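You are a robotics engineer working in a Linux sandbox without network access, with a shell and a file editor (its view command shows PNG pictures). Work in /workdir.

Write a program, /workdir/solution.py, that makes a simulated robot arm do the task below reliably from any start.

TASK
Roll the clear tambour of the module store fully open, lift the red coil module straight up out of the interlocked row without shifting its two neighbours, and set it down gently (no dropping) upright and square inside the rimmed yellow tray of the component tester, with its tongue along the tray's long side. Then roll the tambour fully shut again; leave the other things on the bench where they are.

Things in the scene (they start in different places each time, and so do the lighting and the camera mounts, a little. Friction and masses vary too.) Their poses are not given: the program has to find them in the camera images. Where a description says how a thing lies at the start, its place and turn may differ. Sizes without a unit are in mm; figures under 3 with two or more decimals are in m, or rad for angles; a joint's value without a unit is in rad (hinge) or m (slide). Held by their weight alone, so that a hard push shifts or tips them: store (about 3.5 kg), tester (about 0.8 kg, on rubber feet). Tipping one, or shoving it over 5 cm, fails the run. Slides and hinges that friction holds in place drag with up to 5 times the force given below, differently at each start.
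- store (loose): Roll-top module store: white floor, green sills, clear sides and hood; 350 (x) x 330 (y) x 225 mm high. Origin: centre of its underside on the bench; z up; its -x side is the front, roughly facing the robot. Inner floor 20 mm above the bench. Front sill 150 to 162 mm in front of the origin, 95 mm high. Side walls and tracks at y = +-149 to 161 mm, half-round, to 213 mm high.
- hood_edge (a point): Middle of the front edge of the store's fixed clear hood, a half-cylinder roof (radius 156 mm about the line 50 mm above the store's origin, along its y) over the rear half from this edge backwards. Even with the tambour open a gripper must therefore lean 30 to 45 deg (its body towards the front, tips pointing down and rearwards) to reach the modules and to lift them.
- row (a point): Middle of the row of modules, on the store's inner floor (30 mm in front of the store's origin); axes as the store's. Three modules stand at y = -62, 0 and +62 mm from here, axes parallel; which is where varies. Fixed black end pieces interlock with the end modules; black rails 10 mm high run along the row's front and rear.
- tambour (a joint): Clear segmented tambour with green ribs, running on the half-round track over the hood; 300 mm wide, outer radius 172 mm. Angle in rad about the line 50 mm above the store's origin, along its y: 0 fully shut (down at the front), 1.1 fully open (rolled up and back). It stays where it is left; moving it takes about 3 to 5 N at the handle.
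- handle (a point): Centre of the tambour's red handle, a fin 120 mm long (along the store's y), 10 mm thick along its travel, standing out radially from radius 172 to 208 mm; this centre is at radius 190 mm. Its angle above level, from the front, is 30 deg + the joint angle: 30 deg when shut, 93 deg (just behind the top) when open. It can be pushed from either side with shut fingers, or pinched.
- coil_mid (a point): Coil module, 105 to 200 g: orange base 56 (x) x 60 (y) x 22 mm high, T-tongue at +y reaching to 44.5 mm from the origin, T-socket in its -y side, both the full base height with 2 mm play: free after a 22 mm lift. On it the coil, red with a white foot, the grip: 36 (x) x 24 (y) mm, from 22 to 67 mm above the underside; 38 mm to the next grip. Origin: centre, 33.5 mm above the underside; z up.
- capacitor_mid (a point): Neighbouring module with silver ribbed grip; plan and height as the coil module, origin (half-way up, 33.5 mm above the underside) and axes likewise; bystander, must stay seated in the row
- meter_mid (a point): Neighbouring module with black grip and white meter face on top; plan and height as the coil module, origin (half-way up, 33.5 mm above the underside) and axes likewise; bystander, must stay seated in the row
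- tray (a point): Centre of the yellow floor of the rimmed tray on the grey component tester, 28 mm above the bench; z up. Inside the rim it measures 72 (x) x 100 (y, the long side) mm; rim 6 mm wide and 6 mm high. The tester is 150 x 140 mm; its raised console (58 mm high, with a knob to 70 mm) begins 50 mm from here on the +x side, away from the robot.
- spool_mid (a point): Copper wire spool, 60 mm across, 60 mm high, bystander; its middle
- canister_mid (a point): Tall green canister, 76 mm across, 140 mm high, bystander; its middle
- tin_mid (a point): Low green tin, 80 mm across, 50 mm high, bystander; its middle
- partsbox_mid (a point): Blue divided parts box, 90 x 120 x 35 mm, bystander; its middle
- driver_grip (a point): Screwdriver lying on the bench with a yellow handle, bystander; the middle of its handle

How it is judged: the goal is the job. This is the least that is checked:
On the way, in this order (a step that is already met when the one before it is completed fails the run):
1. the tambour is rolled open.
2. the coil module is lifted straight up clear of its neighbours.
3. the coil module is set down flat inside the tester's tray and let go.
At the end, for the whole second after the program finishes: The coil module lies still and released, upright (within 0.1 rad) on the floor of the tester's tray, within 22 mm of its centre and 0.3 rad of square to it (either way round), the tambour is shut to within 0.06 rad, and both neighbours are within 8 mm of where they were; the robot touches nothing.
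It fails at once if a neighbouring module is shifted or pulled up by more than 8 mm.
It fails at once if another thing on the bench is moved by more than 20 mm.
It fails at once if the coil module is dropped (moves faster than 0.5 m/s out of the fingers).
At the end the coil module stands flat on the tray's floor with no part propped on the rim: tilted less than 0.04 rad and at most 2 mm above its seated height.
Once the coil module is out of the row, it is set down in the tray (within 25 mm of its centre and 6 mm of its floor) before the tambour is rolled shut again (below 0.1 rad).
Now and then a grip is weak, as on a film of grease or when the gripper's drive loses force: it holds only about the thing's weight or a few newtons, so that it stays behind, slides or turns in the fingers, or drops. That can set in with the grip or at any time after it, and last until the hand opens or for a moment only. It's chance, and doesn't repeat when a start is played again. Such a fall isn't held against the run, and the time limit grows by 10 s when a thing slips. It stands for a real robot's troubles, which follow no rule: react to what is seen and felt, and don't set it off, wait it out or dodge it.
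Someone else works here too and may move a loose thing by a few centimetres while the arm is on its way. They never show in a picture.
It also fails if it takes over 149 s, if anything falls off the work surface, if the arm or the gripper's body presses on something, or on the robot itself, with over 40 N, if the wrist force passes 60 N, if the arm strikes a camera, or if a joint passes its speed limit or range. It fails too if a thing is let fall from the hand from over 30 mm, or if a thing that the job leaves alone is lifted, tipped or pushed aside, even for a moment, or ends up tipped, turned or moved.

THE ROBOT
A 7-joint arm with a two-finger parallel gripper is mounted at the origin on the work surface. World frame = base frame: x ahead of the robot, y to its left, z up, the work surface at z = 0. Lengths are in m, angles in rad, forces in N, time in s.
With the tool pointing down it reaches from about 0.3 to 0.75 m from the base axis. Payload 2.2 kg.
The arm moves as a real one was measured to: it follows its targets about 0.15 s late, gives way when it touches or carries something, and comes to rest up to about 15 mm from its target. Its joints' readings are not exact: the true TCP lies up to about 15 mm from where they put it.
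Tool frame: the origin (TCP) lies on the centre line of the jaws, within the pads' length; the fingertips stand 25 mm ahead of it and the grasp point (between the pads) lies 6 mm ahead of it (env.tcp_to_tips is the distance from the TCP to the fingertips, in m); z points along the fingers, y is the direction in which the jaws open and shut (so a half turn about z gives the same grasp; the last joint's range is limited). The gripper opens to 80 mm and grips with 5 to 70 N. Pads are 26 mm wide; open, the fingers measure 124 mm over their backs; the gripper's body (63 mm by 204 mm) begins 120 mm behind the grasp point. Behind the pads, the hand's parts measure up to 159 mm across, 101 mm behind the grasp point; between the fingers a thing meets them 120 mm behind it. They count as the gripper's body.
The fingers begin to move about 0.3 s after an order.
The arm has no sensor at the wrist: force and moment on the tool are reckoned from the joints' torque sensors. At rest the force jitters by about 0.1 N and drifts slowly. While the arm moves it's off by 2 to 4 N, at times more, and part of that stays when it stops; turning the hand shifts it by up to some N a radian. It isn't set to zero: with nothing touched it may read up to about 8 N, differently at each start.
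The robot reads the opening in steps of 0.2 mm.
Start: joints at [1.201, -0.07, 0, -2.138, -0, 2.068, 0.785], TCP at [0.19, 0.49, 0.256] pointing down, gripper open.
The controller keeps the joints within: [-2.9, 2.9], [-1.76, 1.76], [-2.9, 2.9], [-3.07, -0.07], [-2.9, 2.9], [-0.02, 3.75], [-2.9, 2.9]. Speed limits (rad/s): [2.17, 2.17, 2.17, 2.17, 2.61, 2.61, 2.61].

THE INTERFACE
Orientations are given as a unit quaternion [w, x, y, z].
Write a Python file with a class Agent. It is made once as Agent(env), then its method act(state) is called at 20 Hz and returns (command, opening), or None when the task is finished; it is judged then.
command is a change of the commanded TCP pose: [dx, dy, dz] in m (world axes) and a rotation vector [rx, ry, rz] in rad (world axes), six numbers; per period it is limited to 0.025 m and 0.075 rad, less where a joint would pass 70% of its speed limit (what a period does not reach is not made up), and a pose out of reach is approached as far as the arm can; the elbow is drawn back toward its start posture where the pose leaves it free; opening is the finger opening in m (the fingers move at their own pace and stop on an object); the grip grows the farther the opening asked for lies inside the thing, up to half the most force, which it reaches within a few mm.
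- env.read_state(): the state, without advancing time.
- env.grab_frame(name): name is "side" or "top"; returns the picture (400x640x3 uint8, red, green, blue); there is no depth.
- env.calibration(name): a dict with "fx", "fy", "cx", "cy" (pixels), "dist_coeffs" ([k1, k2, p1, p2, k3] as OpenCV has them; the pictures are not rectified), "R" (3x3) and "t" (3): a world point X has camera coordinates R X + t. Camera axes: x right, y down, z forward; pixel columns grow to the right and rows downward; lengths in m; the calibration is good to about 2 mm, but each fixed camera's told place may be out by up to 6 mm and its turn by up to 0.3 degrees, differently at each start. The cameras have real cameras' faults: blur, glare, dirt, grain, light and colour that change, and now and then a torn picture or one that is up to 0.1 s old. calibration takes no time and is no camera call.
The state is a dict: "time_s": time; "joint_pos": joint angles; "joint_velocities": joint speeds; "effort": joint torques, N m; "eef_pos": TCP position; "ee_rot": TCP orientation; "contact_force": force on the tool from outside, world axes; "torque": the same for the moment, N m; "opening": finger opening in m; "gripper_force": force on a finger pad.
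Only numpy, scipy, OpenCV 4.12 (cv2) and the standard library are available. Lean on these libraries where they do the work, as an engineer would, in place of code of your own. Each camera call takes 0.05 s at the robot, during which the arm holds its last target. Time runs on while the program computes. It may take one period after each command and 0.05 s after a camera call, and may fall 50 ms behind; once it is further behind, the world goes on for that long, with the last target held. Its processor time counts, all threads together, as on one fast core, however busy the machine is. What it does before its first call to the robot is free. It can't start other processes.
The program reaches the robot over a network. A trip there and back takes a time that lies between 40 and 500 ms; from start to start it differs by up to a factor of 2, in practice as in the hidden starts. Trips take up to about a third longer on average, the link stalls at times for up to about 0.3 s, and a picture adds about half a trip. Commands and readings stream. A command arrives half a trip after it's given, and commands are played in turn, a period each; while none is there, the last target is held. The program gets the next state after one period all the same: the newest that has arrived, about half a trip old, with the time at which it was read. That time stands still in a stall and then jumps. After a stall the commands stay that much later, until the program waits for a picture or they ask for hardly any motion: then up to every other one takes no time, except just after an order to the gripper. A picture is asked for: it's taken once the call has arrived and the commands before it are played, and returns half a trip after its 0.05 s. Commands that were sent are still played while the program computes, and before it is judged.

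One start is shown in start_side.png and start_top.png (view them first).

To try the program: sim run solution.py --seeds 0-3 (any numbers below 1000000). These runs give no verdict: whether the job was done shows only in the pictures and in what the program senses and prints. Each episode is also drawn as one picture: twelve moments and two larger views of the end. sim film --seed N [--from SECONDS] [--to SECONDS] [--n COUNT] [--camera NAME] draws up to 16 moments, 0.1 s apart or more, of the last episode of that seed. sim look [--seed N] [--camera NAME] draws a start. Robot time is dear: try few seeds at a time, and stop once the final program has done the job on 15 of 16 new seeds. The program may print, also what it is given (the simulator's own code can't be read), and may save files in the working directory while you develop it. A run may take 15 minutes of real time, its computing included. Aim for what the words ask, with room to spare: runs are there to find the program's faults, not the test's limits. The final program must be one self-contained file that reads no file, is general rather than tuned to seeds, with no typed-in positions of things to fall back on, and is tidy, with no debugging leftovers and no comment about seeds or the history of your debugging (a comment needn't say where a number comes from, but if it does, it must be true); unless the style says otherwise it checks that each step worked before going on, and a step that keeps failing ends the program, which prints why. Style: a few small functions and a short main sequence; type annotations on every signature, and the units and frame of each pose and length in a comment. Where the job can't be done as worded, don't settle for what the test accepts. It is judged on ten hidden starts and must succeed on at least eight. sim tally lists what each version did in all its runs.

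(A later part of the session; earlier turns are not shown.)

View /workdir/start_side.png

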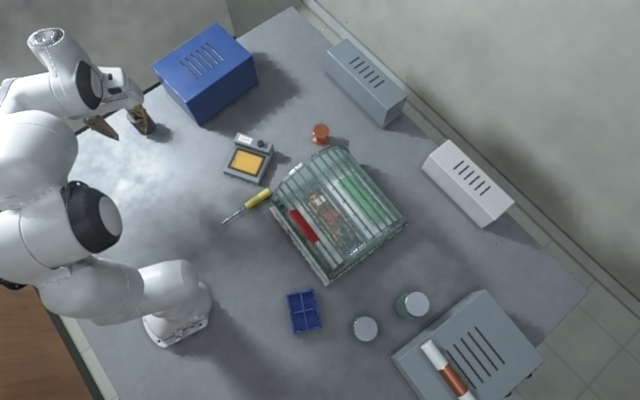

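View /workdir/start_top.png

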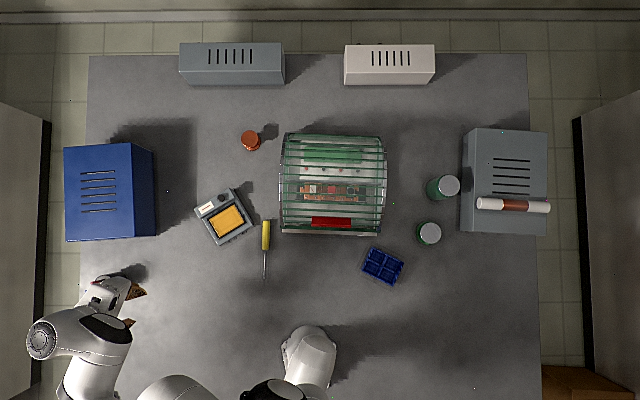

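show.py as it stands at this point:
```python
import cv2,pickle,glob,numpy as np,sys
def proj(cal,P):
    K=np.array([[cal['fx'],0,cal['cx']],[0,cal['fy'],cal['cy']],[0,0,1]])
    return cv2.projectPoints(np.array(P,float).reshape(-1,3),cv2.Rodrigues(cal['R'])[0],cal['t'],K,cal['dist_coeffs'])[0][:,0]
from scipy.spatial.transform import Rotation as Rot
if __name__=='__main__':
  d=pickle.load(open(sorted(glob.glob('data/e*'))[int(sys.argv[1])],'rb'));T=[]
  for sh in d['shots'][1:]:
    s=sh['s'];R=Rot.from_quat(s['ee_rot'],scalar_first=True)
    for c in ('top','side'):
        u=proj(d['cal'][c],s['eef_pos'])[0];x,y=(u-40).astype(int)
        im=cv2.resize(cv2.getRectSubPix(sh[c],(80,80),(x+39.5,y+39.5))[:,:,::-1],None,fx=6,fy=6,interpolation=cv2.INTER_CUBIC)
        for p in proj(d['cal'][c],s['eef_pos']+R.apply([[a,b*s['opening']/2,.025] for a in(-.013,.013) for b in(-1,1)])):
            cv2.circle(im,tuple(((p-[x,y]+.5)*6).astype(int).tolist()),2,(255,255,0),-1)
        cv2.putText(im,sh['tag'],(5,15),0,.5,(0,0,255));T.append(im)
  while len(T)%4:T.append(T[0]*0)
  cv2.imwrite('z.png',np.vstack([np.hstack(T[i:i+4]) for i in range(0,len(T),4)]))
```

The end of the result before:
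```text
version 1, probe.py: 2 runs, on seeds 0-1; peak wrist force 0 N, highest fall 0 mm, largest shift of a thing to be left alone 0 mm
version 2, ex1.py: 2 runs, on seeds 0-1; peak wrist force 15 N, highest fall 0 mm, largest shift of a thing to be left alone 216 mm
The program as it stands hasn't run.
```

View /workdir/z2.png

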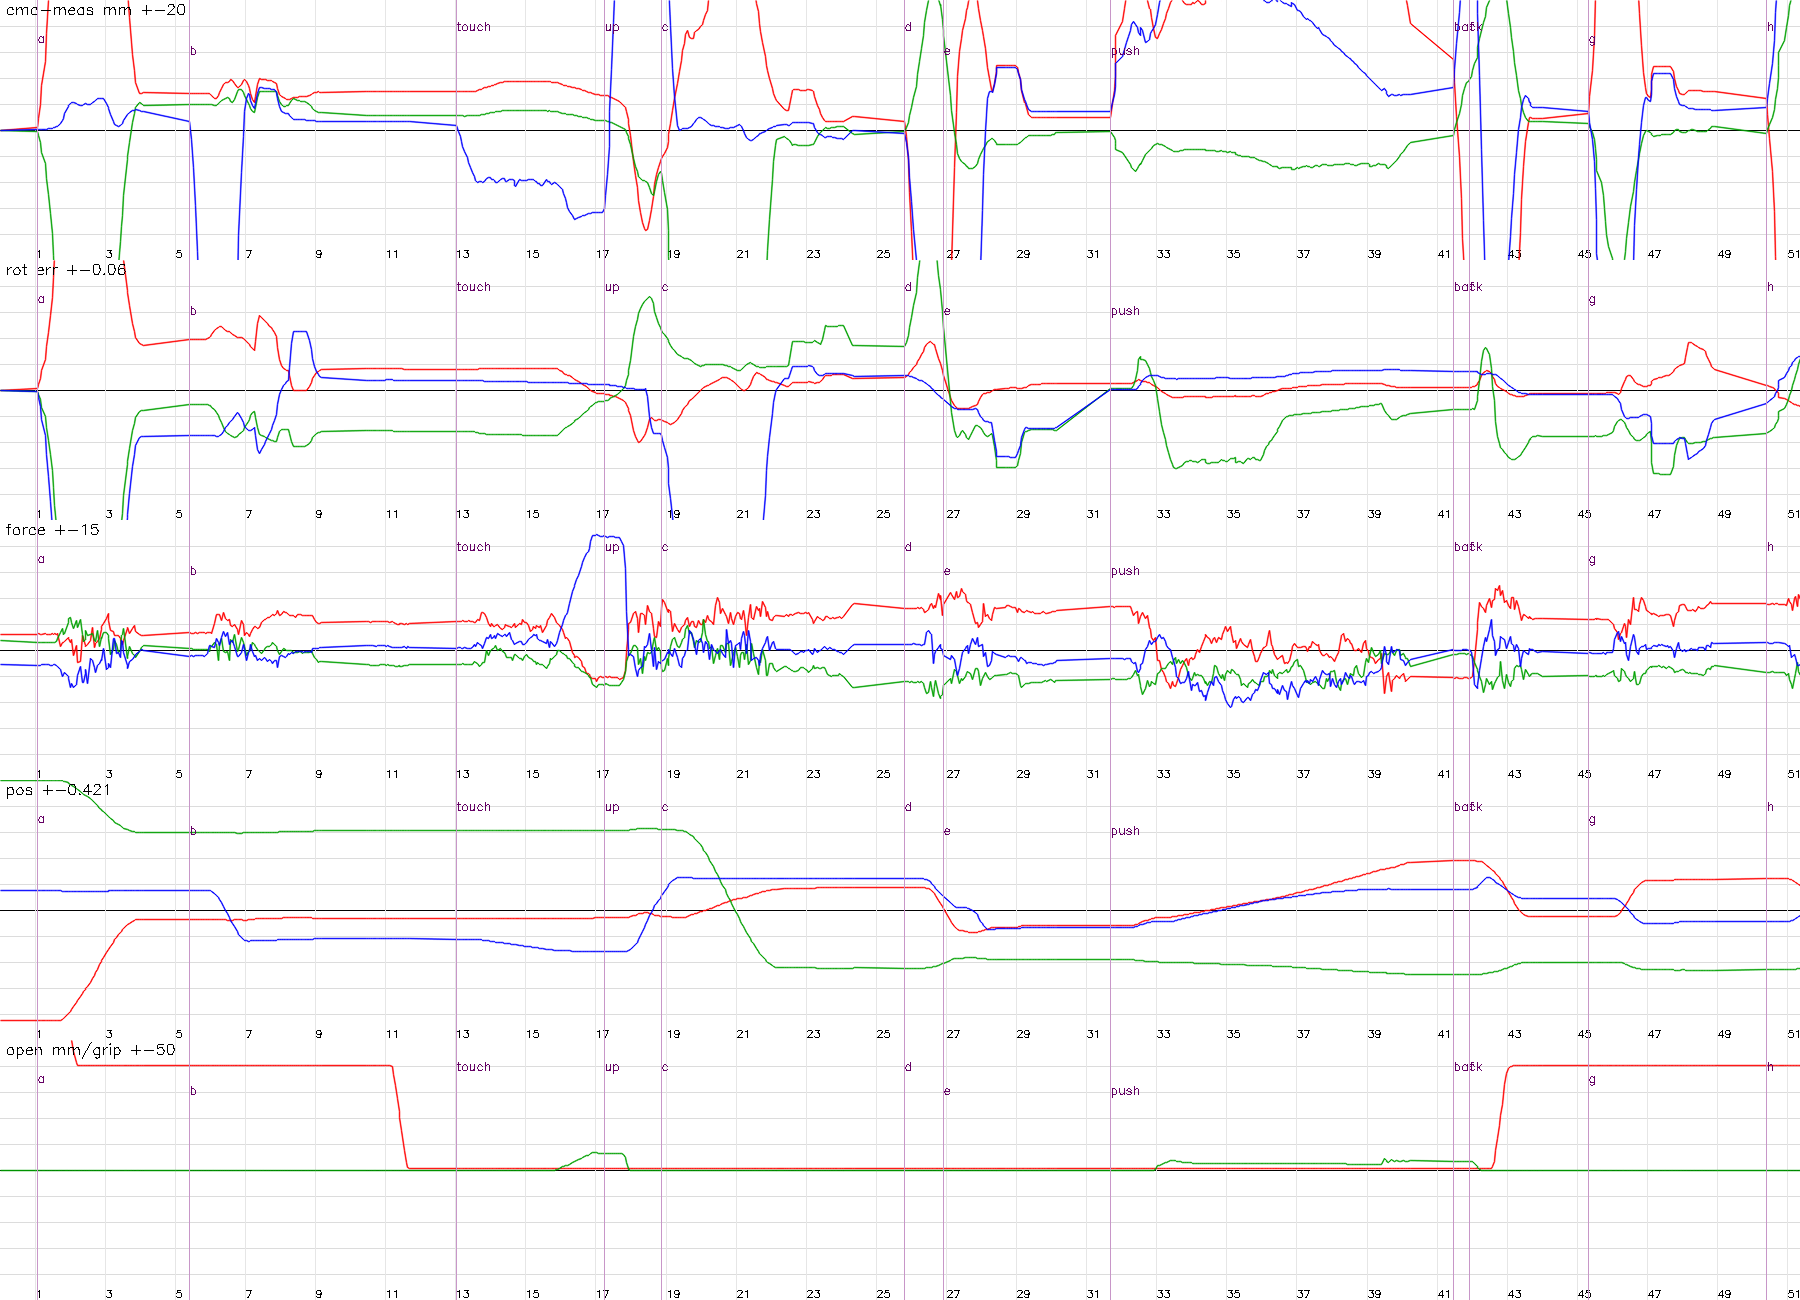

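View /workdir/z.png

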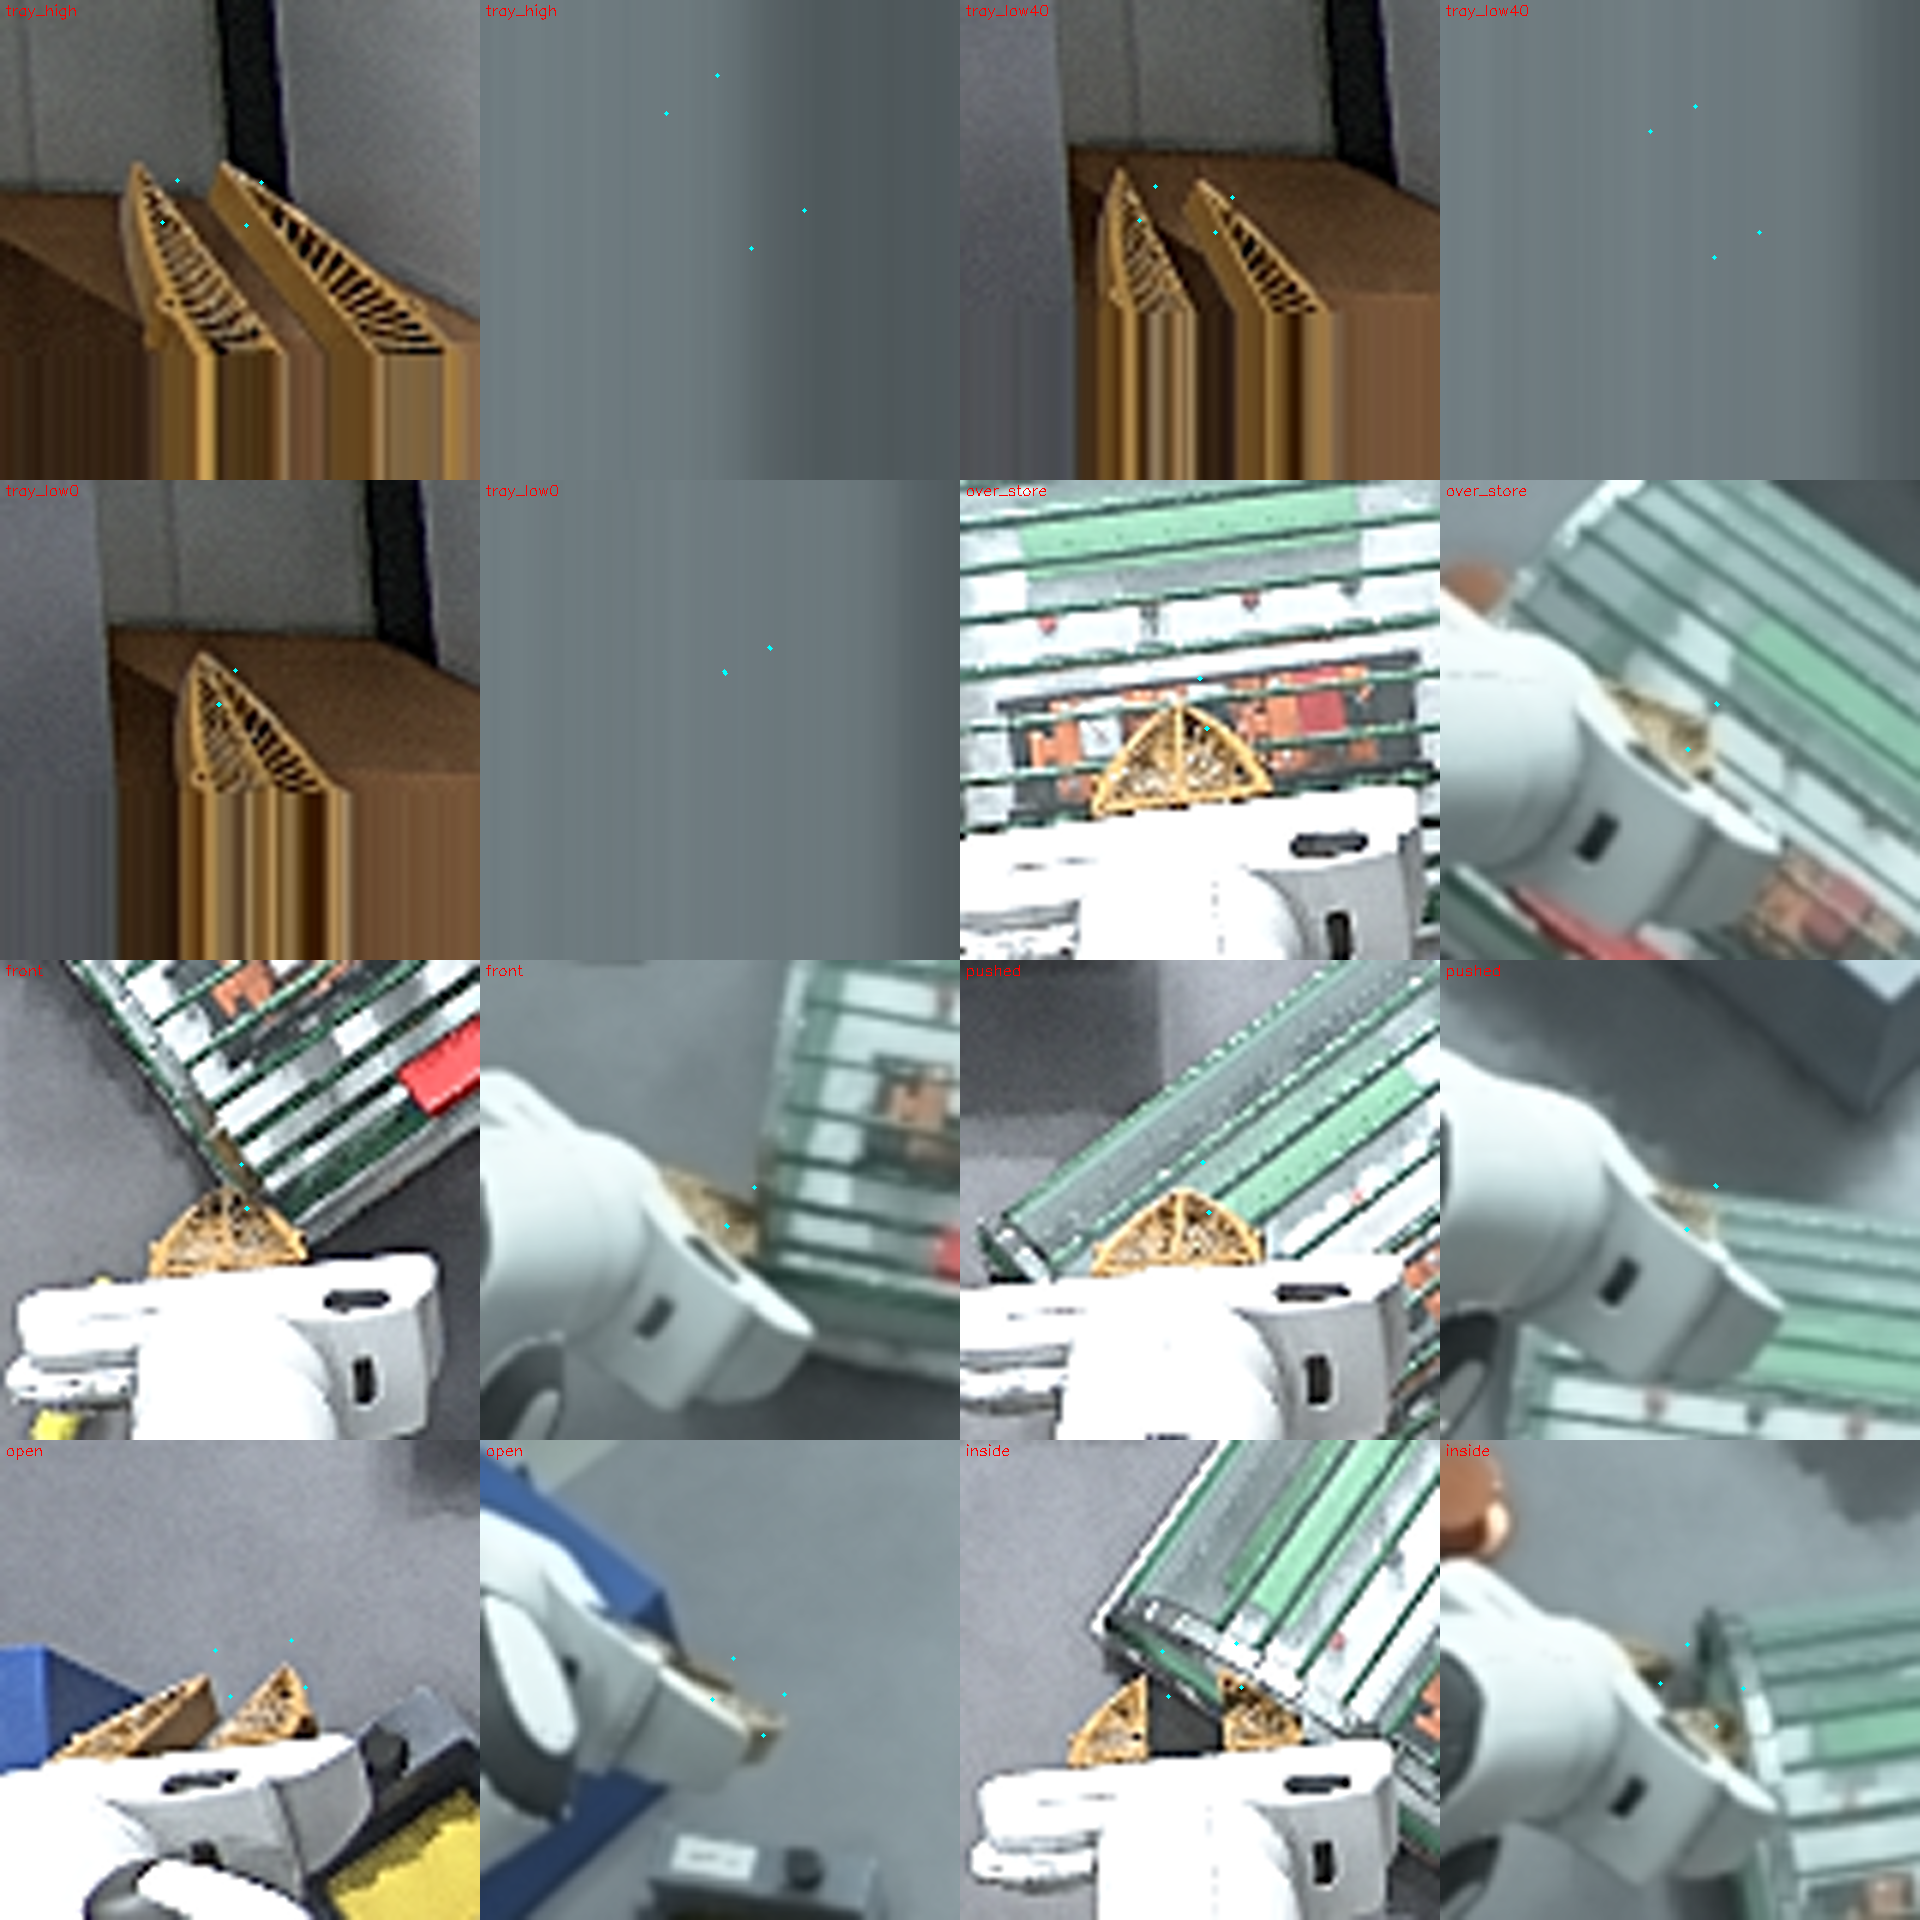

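```bash
cd /workdir; cat > t2.py <<'E'
from show import *
d=pickle.load(open(sorted(glob.glob('data/e*'))[0],'rb'))
S={s['tag']:s for s in d['shots']}
def rect(cal,im,c,yaw,z,h=220,k=2):
    g=np.mgrid[h*k:-h*k:-1,h*k:-h*k:-1].reshape(2,-1).T/k/1e3
    P=Rot.from_euler('z',yaw).apply(np.c_[g,np.zeros(len(g))])+[*c[:2],z]
    m=proj(cal,P).reshape(2*h*k,2*h*k,2).astype('f4');o=cv2.remap(im,m,None,cv2.INTER_CUBIC)[:,:,::-1].copy()
    for i in range(-200,201,50):
        for j in range(-200,201,50): cv2.circle(o,(h*k+i*k,h*k+j*k),2,(255,255,0),-1)
    return o
if __name__=='__main__':
  hy=-.2168;c=np.array([.546,-.103])+.165*np.array([np.cos(hy),np.sin(hy)])
  cv2.imwrite('z.png',np.vstack([np.hstack([rect(d['cal'][cam],S[t][cam],c,hy,.02) for t in('start','open')]) for cam in('top','side')]))
  for l in d['log']:
    if l[0]=='push' and l[1]['time_s']>38.5: print(round(l[1]['time_s'],2),l[1]['eef_pos'].round(4),l[2].round(4),l[1]['contact_force'].round(1),round(l[1]['gripper_force'],2))
E
python3 t2.py
```

View /workdir/z.png

```text
38.52 [ 0.6495 -0.1283  0.2558] [ 0.6834 -0.1336  0.2668] [ 0.8 -2.8 -2.9] 2.28
38.57 [ 0.6511 -0.1287  0.2562] [ 0.685  -0.134   0.2669] [ 0.8 -2.8 -3.1] 2.28
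38.61 [ 0.6525 -0.129   0.2566] [ 0.6866 -0.1344  0.267 ] [ 0.1 -2.9 -3.7] 2.27
38.64 [ 0.6535 -0.1292  0.2568] [ 0.6883 -0.1347  0.2671] [-0.  -2.1 -4. ] 2.26
38.69 [ 0.6552 -0.1296  0.2572] [ 0.6899 -0.1351  0.2672] [-0.1 -1.8 -3.6] 2.25
38.77 [ 0.6576 -0.1301  0.2577] [ 0.6915 -0.1354  0.2673] [ 0.2 -2.7 -3.6] 2.24
38.84 [ 0.66   -0.1307  0.2582] [ 0.6932 -0.1358  0.2673] [-0.2 -3.2 -3.7] 2.22
38.89 [ 0.6617 -0.131   0.2585] [ 0.6948 -0.1362  0.2674] [ 0.7 -3.  -3.5] 2.21
38.94 [ 0.6633 -0.1314  0.2587] [ 0.6964 -0.1365  0.2674] [ 1.1 -1.5 -4.1] 2.2
38.99 [ 0.6649 -0.1318  0.259 ] [ 0.6981 -0.1369  0.2674] [ 0.1 -1.  -3.1] 2.19
39.04 [ 0.6666 -0.1321  0.2592] [ 0.6997 -0.1372  0.2674] [-0.2 -1.5 -2.9] 2.18
39.08 [ 0.6677 -0.1324  0.2594] [ 0.7013 -0.1376  0.2674] [-0.8 -0.7 -2.6] 2.18
39.08 [ 0.6677 -0.1324  0.2594] [ 0.703  -0.138   0.2673] [-0.8 -0.7 -2.6] 2.18
39.12 [ 0.6693 -0.1327  0.2596] [ 0.7046 -0.1383  0.2673] [-0.8  0.3 -2.4] 2.17
39.19 [ 0.6715 -0.1332  0.26  ] [ 0.7063 -0.1387  0.2672] [-0.9 -0.3 -2.8] 2.16
39.24 [ 0.6732 -0.1336  0.2602] [ 0.7079 -0.139   0.2671] [-1.5 -0.7 -2.6] 2.15
39.33 [ 0.6762 -0.1342  0.2605] [ 0.7095 -0.1394  0.267 ] [-1.1 -0.5 -2.5] 2.13
39.38 [ 0.6776 -0.1345  0.2607] [ 0.7112 -0.1398  0.2669] [-1.  -0.1 -2.2] 2.12
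39.42 [ 0.6792 -0.1349  0.2608] [ 0.7128 -0.1401  0.2668] [-0.5 -1.5 -2.1] 2.12
39.49 [ 0.6805 -0.1352  0.2603] [ 0.7144 -0.1405  0.2667] [-5.1 -0.4  0.4] 4.35
39.54 [ 0.6813 -0.1354  0.2606] [ 0.716  -0.1408  0.2665] [-3.2 -0.5 -0.7] 3.47
39.55 [ 0.6815 -0.1354  0.2607] [ 0.7177 -0.1412  0.2663] [-3.  -0.5 -1.4] 3.25
39.6 [ 0.6824 -0.1356  0.261 ] [ 0.7193 -0.1416  0.2662] [-2.6 -0.5 -1.7] 3.01
39.69 [ 0.6845 -0.136   0.2606] [ 0.7193 -0.1416  0.2662] [-4.8  0.   0.5] 3.97
39.73 [ 0.6854 -0.1362  0.2607] [ 0.7193 -0.1416  0.2662] [-3.5 -0.2 -0.3] 3.59
39.73 [ 0.6854 -0.1362  0.2607] [ 0.7193 -0.1416  0.2662] [-3.5 -0.2 -0.3] 3.59
39.77 [ 0.6869 -0.1365  0.2609] [ 0.7193 -0.1416  0.2662] [-3.3 -0.7 -0.1] 3.28
39.83 [ 0.6886 -0.1368  0.2608] [ 0.7193 -0.1416  0.2662] [-3.  -0.1  0.1] 3.52
39.92 [ 0.6919 -0.1375  0.2607] [ 0.7193 -0.1416  0.2662] [-3.3  0.1 -0. ] 3.43
39.97 [ 0.6937 -0.1378  0.2608] [ 0.7193 -0.1416  0.2662] [-3.  -0.6 -1.1] 3.33
40.03 [ 0.6961 -0.1383  0.2607] [ 0.7193 -0.1416  0.2662] [-2.7 -0.5 -1.2] 3.48
40.08 [ 0.6979 -0.1387  0.2607] [ 0.7193 -0.1416  0.2662] [-3.5 -0.8 -1.8] 3.46
40.1 [ 0.6984 -0.1388  0.2607] [ 0.7193 -0.1416  0.2662] [-3.6 -1.  -1.8] 3.43
40.15 [ 0.7002 -0.1391  0.2607] [ 0.7193 -0.1416  0.2662] [-3.4 -1.  -1.5] 3.41
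40.23 [ 0.7029 -0.1397  0.2606] [ 0.7193 -0.1416  0.2662] [-3.  -1.9 -1.1] 3.47
```

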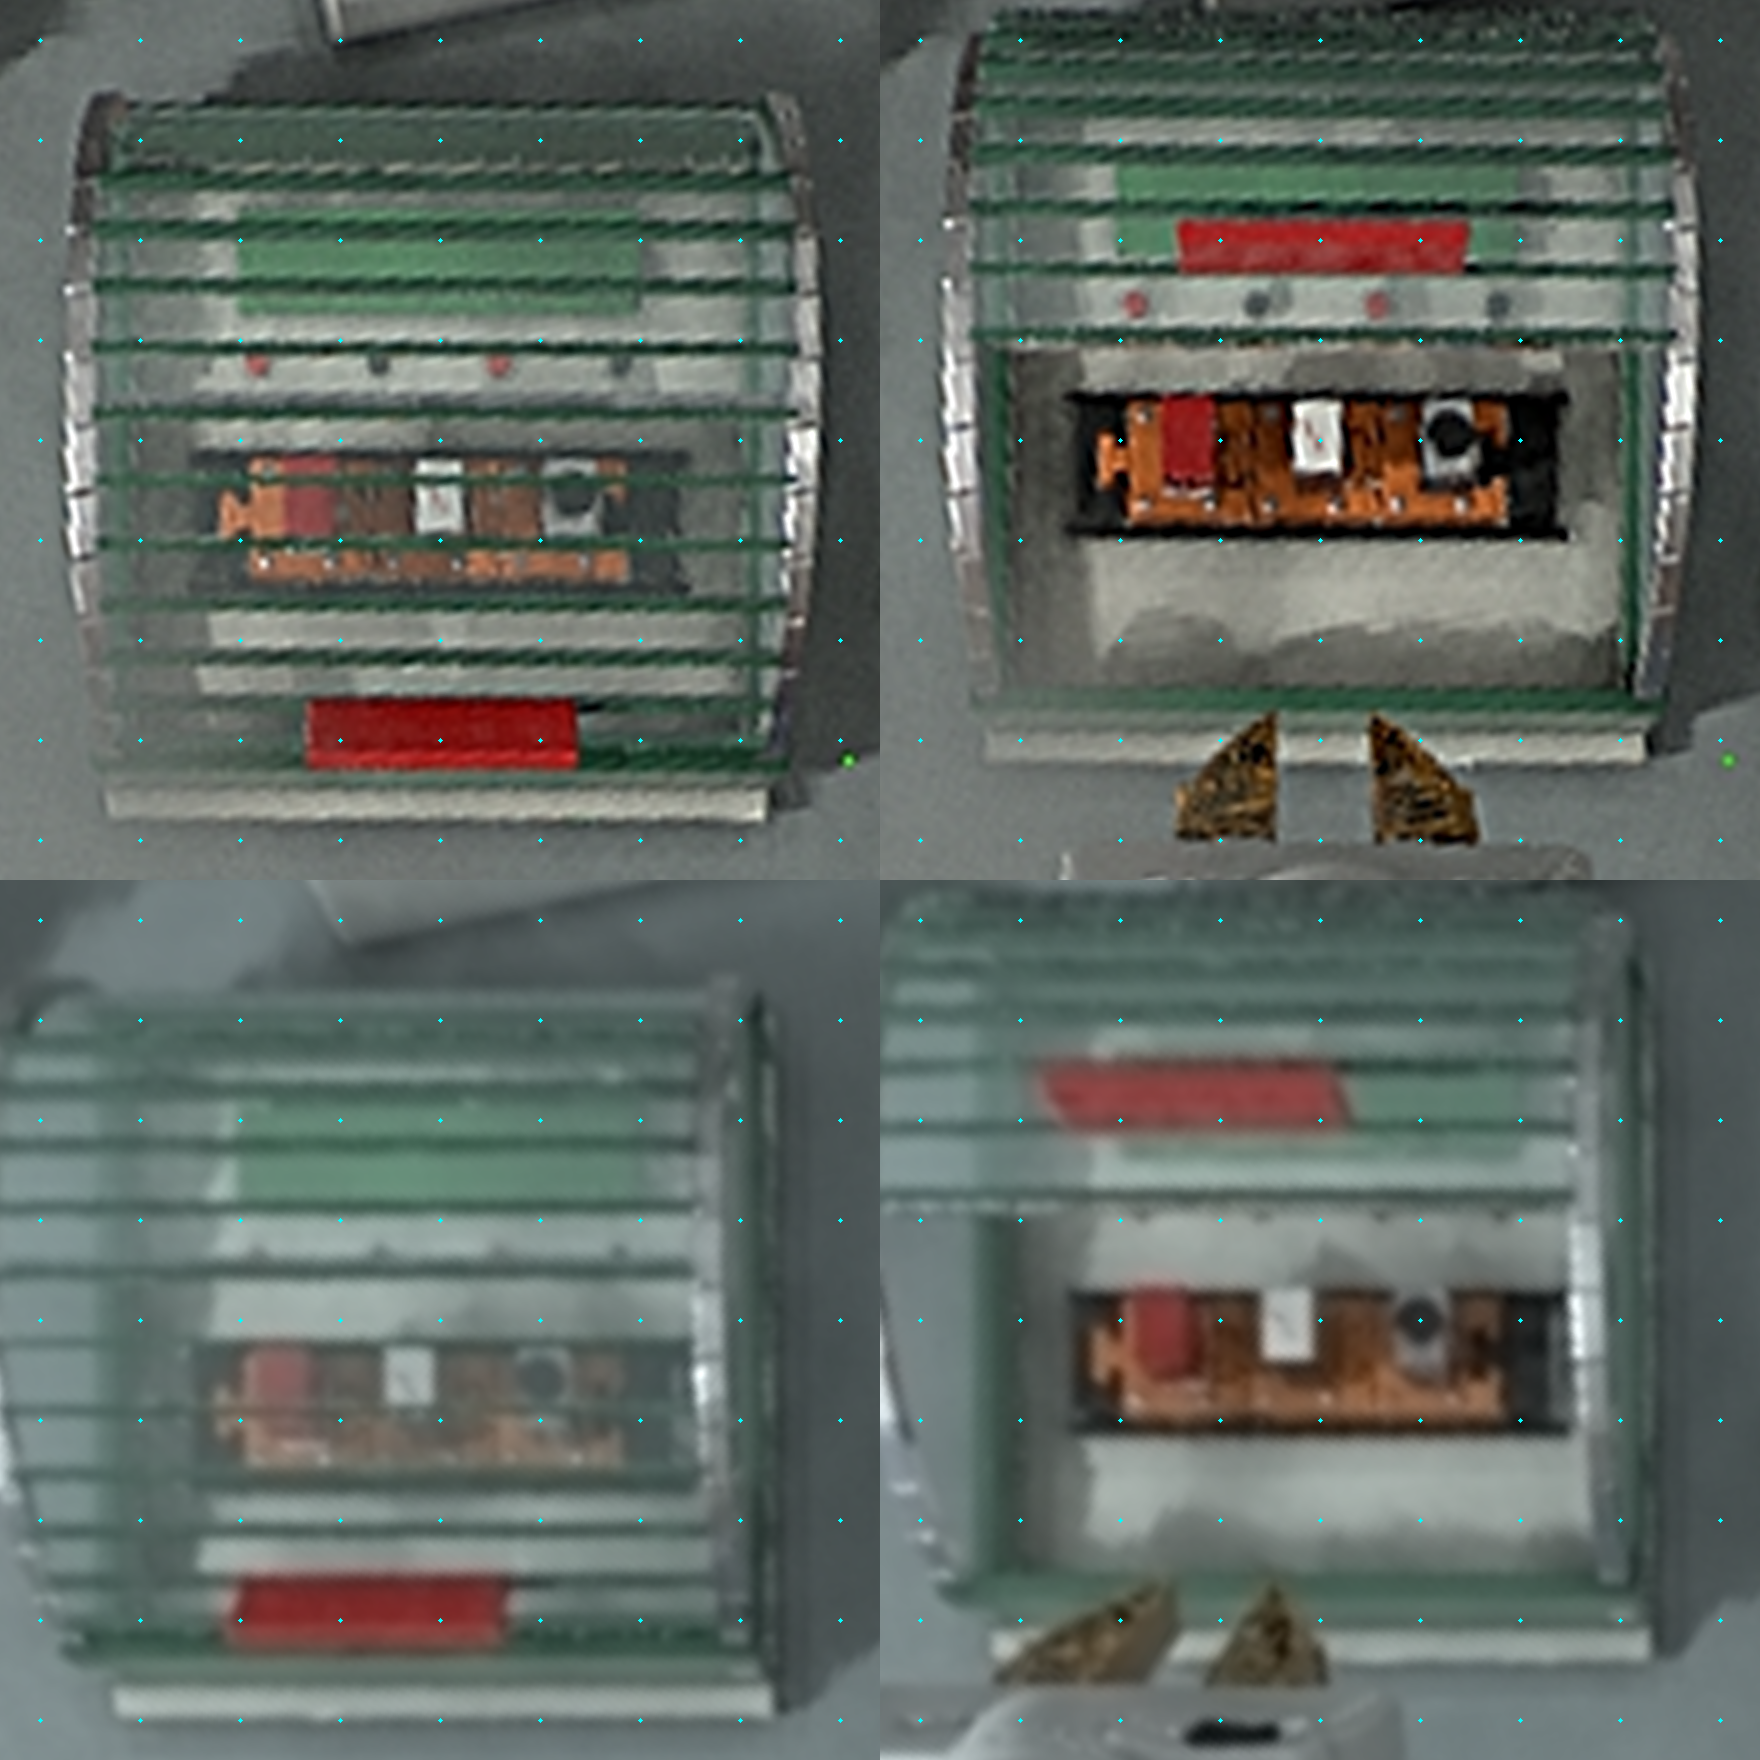

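```bash
cd /workdir; cat > t3.py <<'E'
from show import *
F=sorted(glob.glob('data/e*'));T=[]
for f,tags in((F[0],['open','front','tray_high','over_store']),(F[1],['tray_high','over_store','open','inside'])):
  d=pickle.load(open(f,'rb'));S={s['tag']:s for s in d['shots']}
  for t in tags:
    s=S[t]['s'];R=Rot.from_quat(s['ee_rot'],scalar_first=True);k=3
    zz,yy=np.mgrid[60*k:-140*k:-1,-80*k:80*k]/k/1e3
    P=s['eef_pos']+R.apply(np.c_[np.full(zz.size,.011),yy.ravel(),zz.ravel()+.025])
    o=cv2.remap(S[t]['top'],proj(d['cal']['top'],P).reshape(*zz.shape,2).astype('f4'),None,cv2.INTER_CUBIC)[:,:,::-1].copy()
    for i in range(0,160,20):
        for j in range(0,200,20): cv2.circle(o,(i*k,j*k),1,(255,255,0),-1)
    T.append(o)
cv2.imwrite('z.png',np.vstack([np.hstack(T[:4]),np.hstack(T[4:])]))
d=pickle.load(open(F[0],'rb'))
for l in d['log']:
    if l[0]=='touch' and 15.6<l[1]['time_s']<16.8: print(round(l[1]['time_s'],2),l[1]['eef_pos'].round(4),l[1]['contact_force'].round(1),round(l[1]['gripper_force'],2))
print([ (round(l[1]['gripper_force'],2)) for l in d['log'] if l[0]=='push'][::4])
E
python3 t3.py
```

View /workdir/z.png

```text
15.62 [0.5203 0.3243 0.066 ] [ 3.4 -1.9  1.2] 0.0
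15.67 [0.5203 0.3243 0.0652] [ 3.8 -1.5  0.3] 0.0
15.7 [0.5203 0.3243 0.0647] [ 4. -1.  1.] 0.0
15.74 [0.5203 0.3244 0.0641] [ 4.3 -1.   0.9] 0.0
15.82 [0.5203 0.3244 0.063 ] [ 3.7 -0.8  0.4] 0.0
15.87 [0.5203 0.3244 0.0623] [ 3.2 -0.5  0.8] 0.03
15.92 [0.5204 0.3244 0.0616] [ 3.  -0.1  1. ] 0.33
15.97 [0.5206 0.3245 0.0612] [ 2.8 -0.1  2. ] 0.74
16.03 [0.5207 0.3247 0.0609] [ 2.3 -0.5  3. ] 1.18
16.08 [0.5208 0.3247 0.0607] [ 2.  -0.5  3.4] 1.4
16.13 [0.5209 0.3248 0.0606] [ 1.4 -0.6  3.9] 1.62
16.17 [0.5209 0.3248 0.0605] [ 1.5 -0.7  4.1] 1.81
16.18 [0.5209 0.3248 0.0604] [ 1.4 -0.9  4.3] 1.9
16.23 [0.521  0.3248 0.0603] [ 1.  -0.9  5.4] 2.22
16.32 [0.5211 0.3249 0.06  ] [-0.2 -1.5  6.7] 2.8
16.38 [0.5212 0.325  0.0599] [-0.6 -1.7  7.4] 3.18
16.4 [0.5212 0.325  0.0598] [-0.9 -1.9  7.5] 3.3
16.45 [0.5213 0.3251 0.0597] [-0.7 -2.   8.1] 3.65
16.5 [0.5214 0.3251 0.0596] [-0.9 -2.1  8.5] 4.0
16.57 [0.5215 0.3252 0.0594] [-1.3 -2.5  9.6] 4.51
16.62 [0.5216 0.3253 0.0593] [-1.9 -2.5 10.2] 4.81
16.68 [0.5217 0.3253 0.0592] [-2.1 -2.6 10.6] 5.05
16.73 [0.5217 0.3254 0.0591] [-2.7 -2.7 11.1] 5.45
16.78 [0.5219 0.3255 0.059 ] [-2.7 -3.  11.3] 5.68
[0.0, 0.0, 0.0, 0.0, 0.0, 0.0, 0.0, 1.64, 3.07, 3.52, 3.2, 2.86, 2.64, 2.48, 2.49, 2.55, 2.56, 2.53, 2.37, 2.37, 2.38, 2.39, 2.42, 2.62, 2.66, 2.64, 2.62, 2.58, 2.53, 2.5, 2.46, 2.41, 2.37, 2.33, 2.29, 2.26, 2.21, 2.18, 2.15, 4.35, 3.97, 3.52, 3.46]
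```

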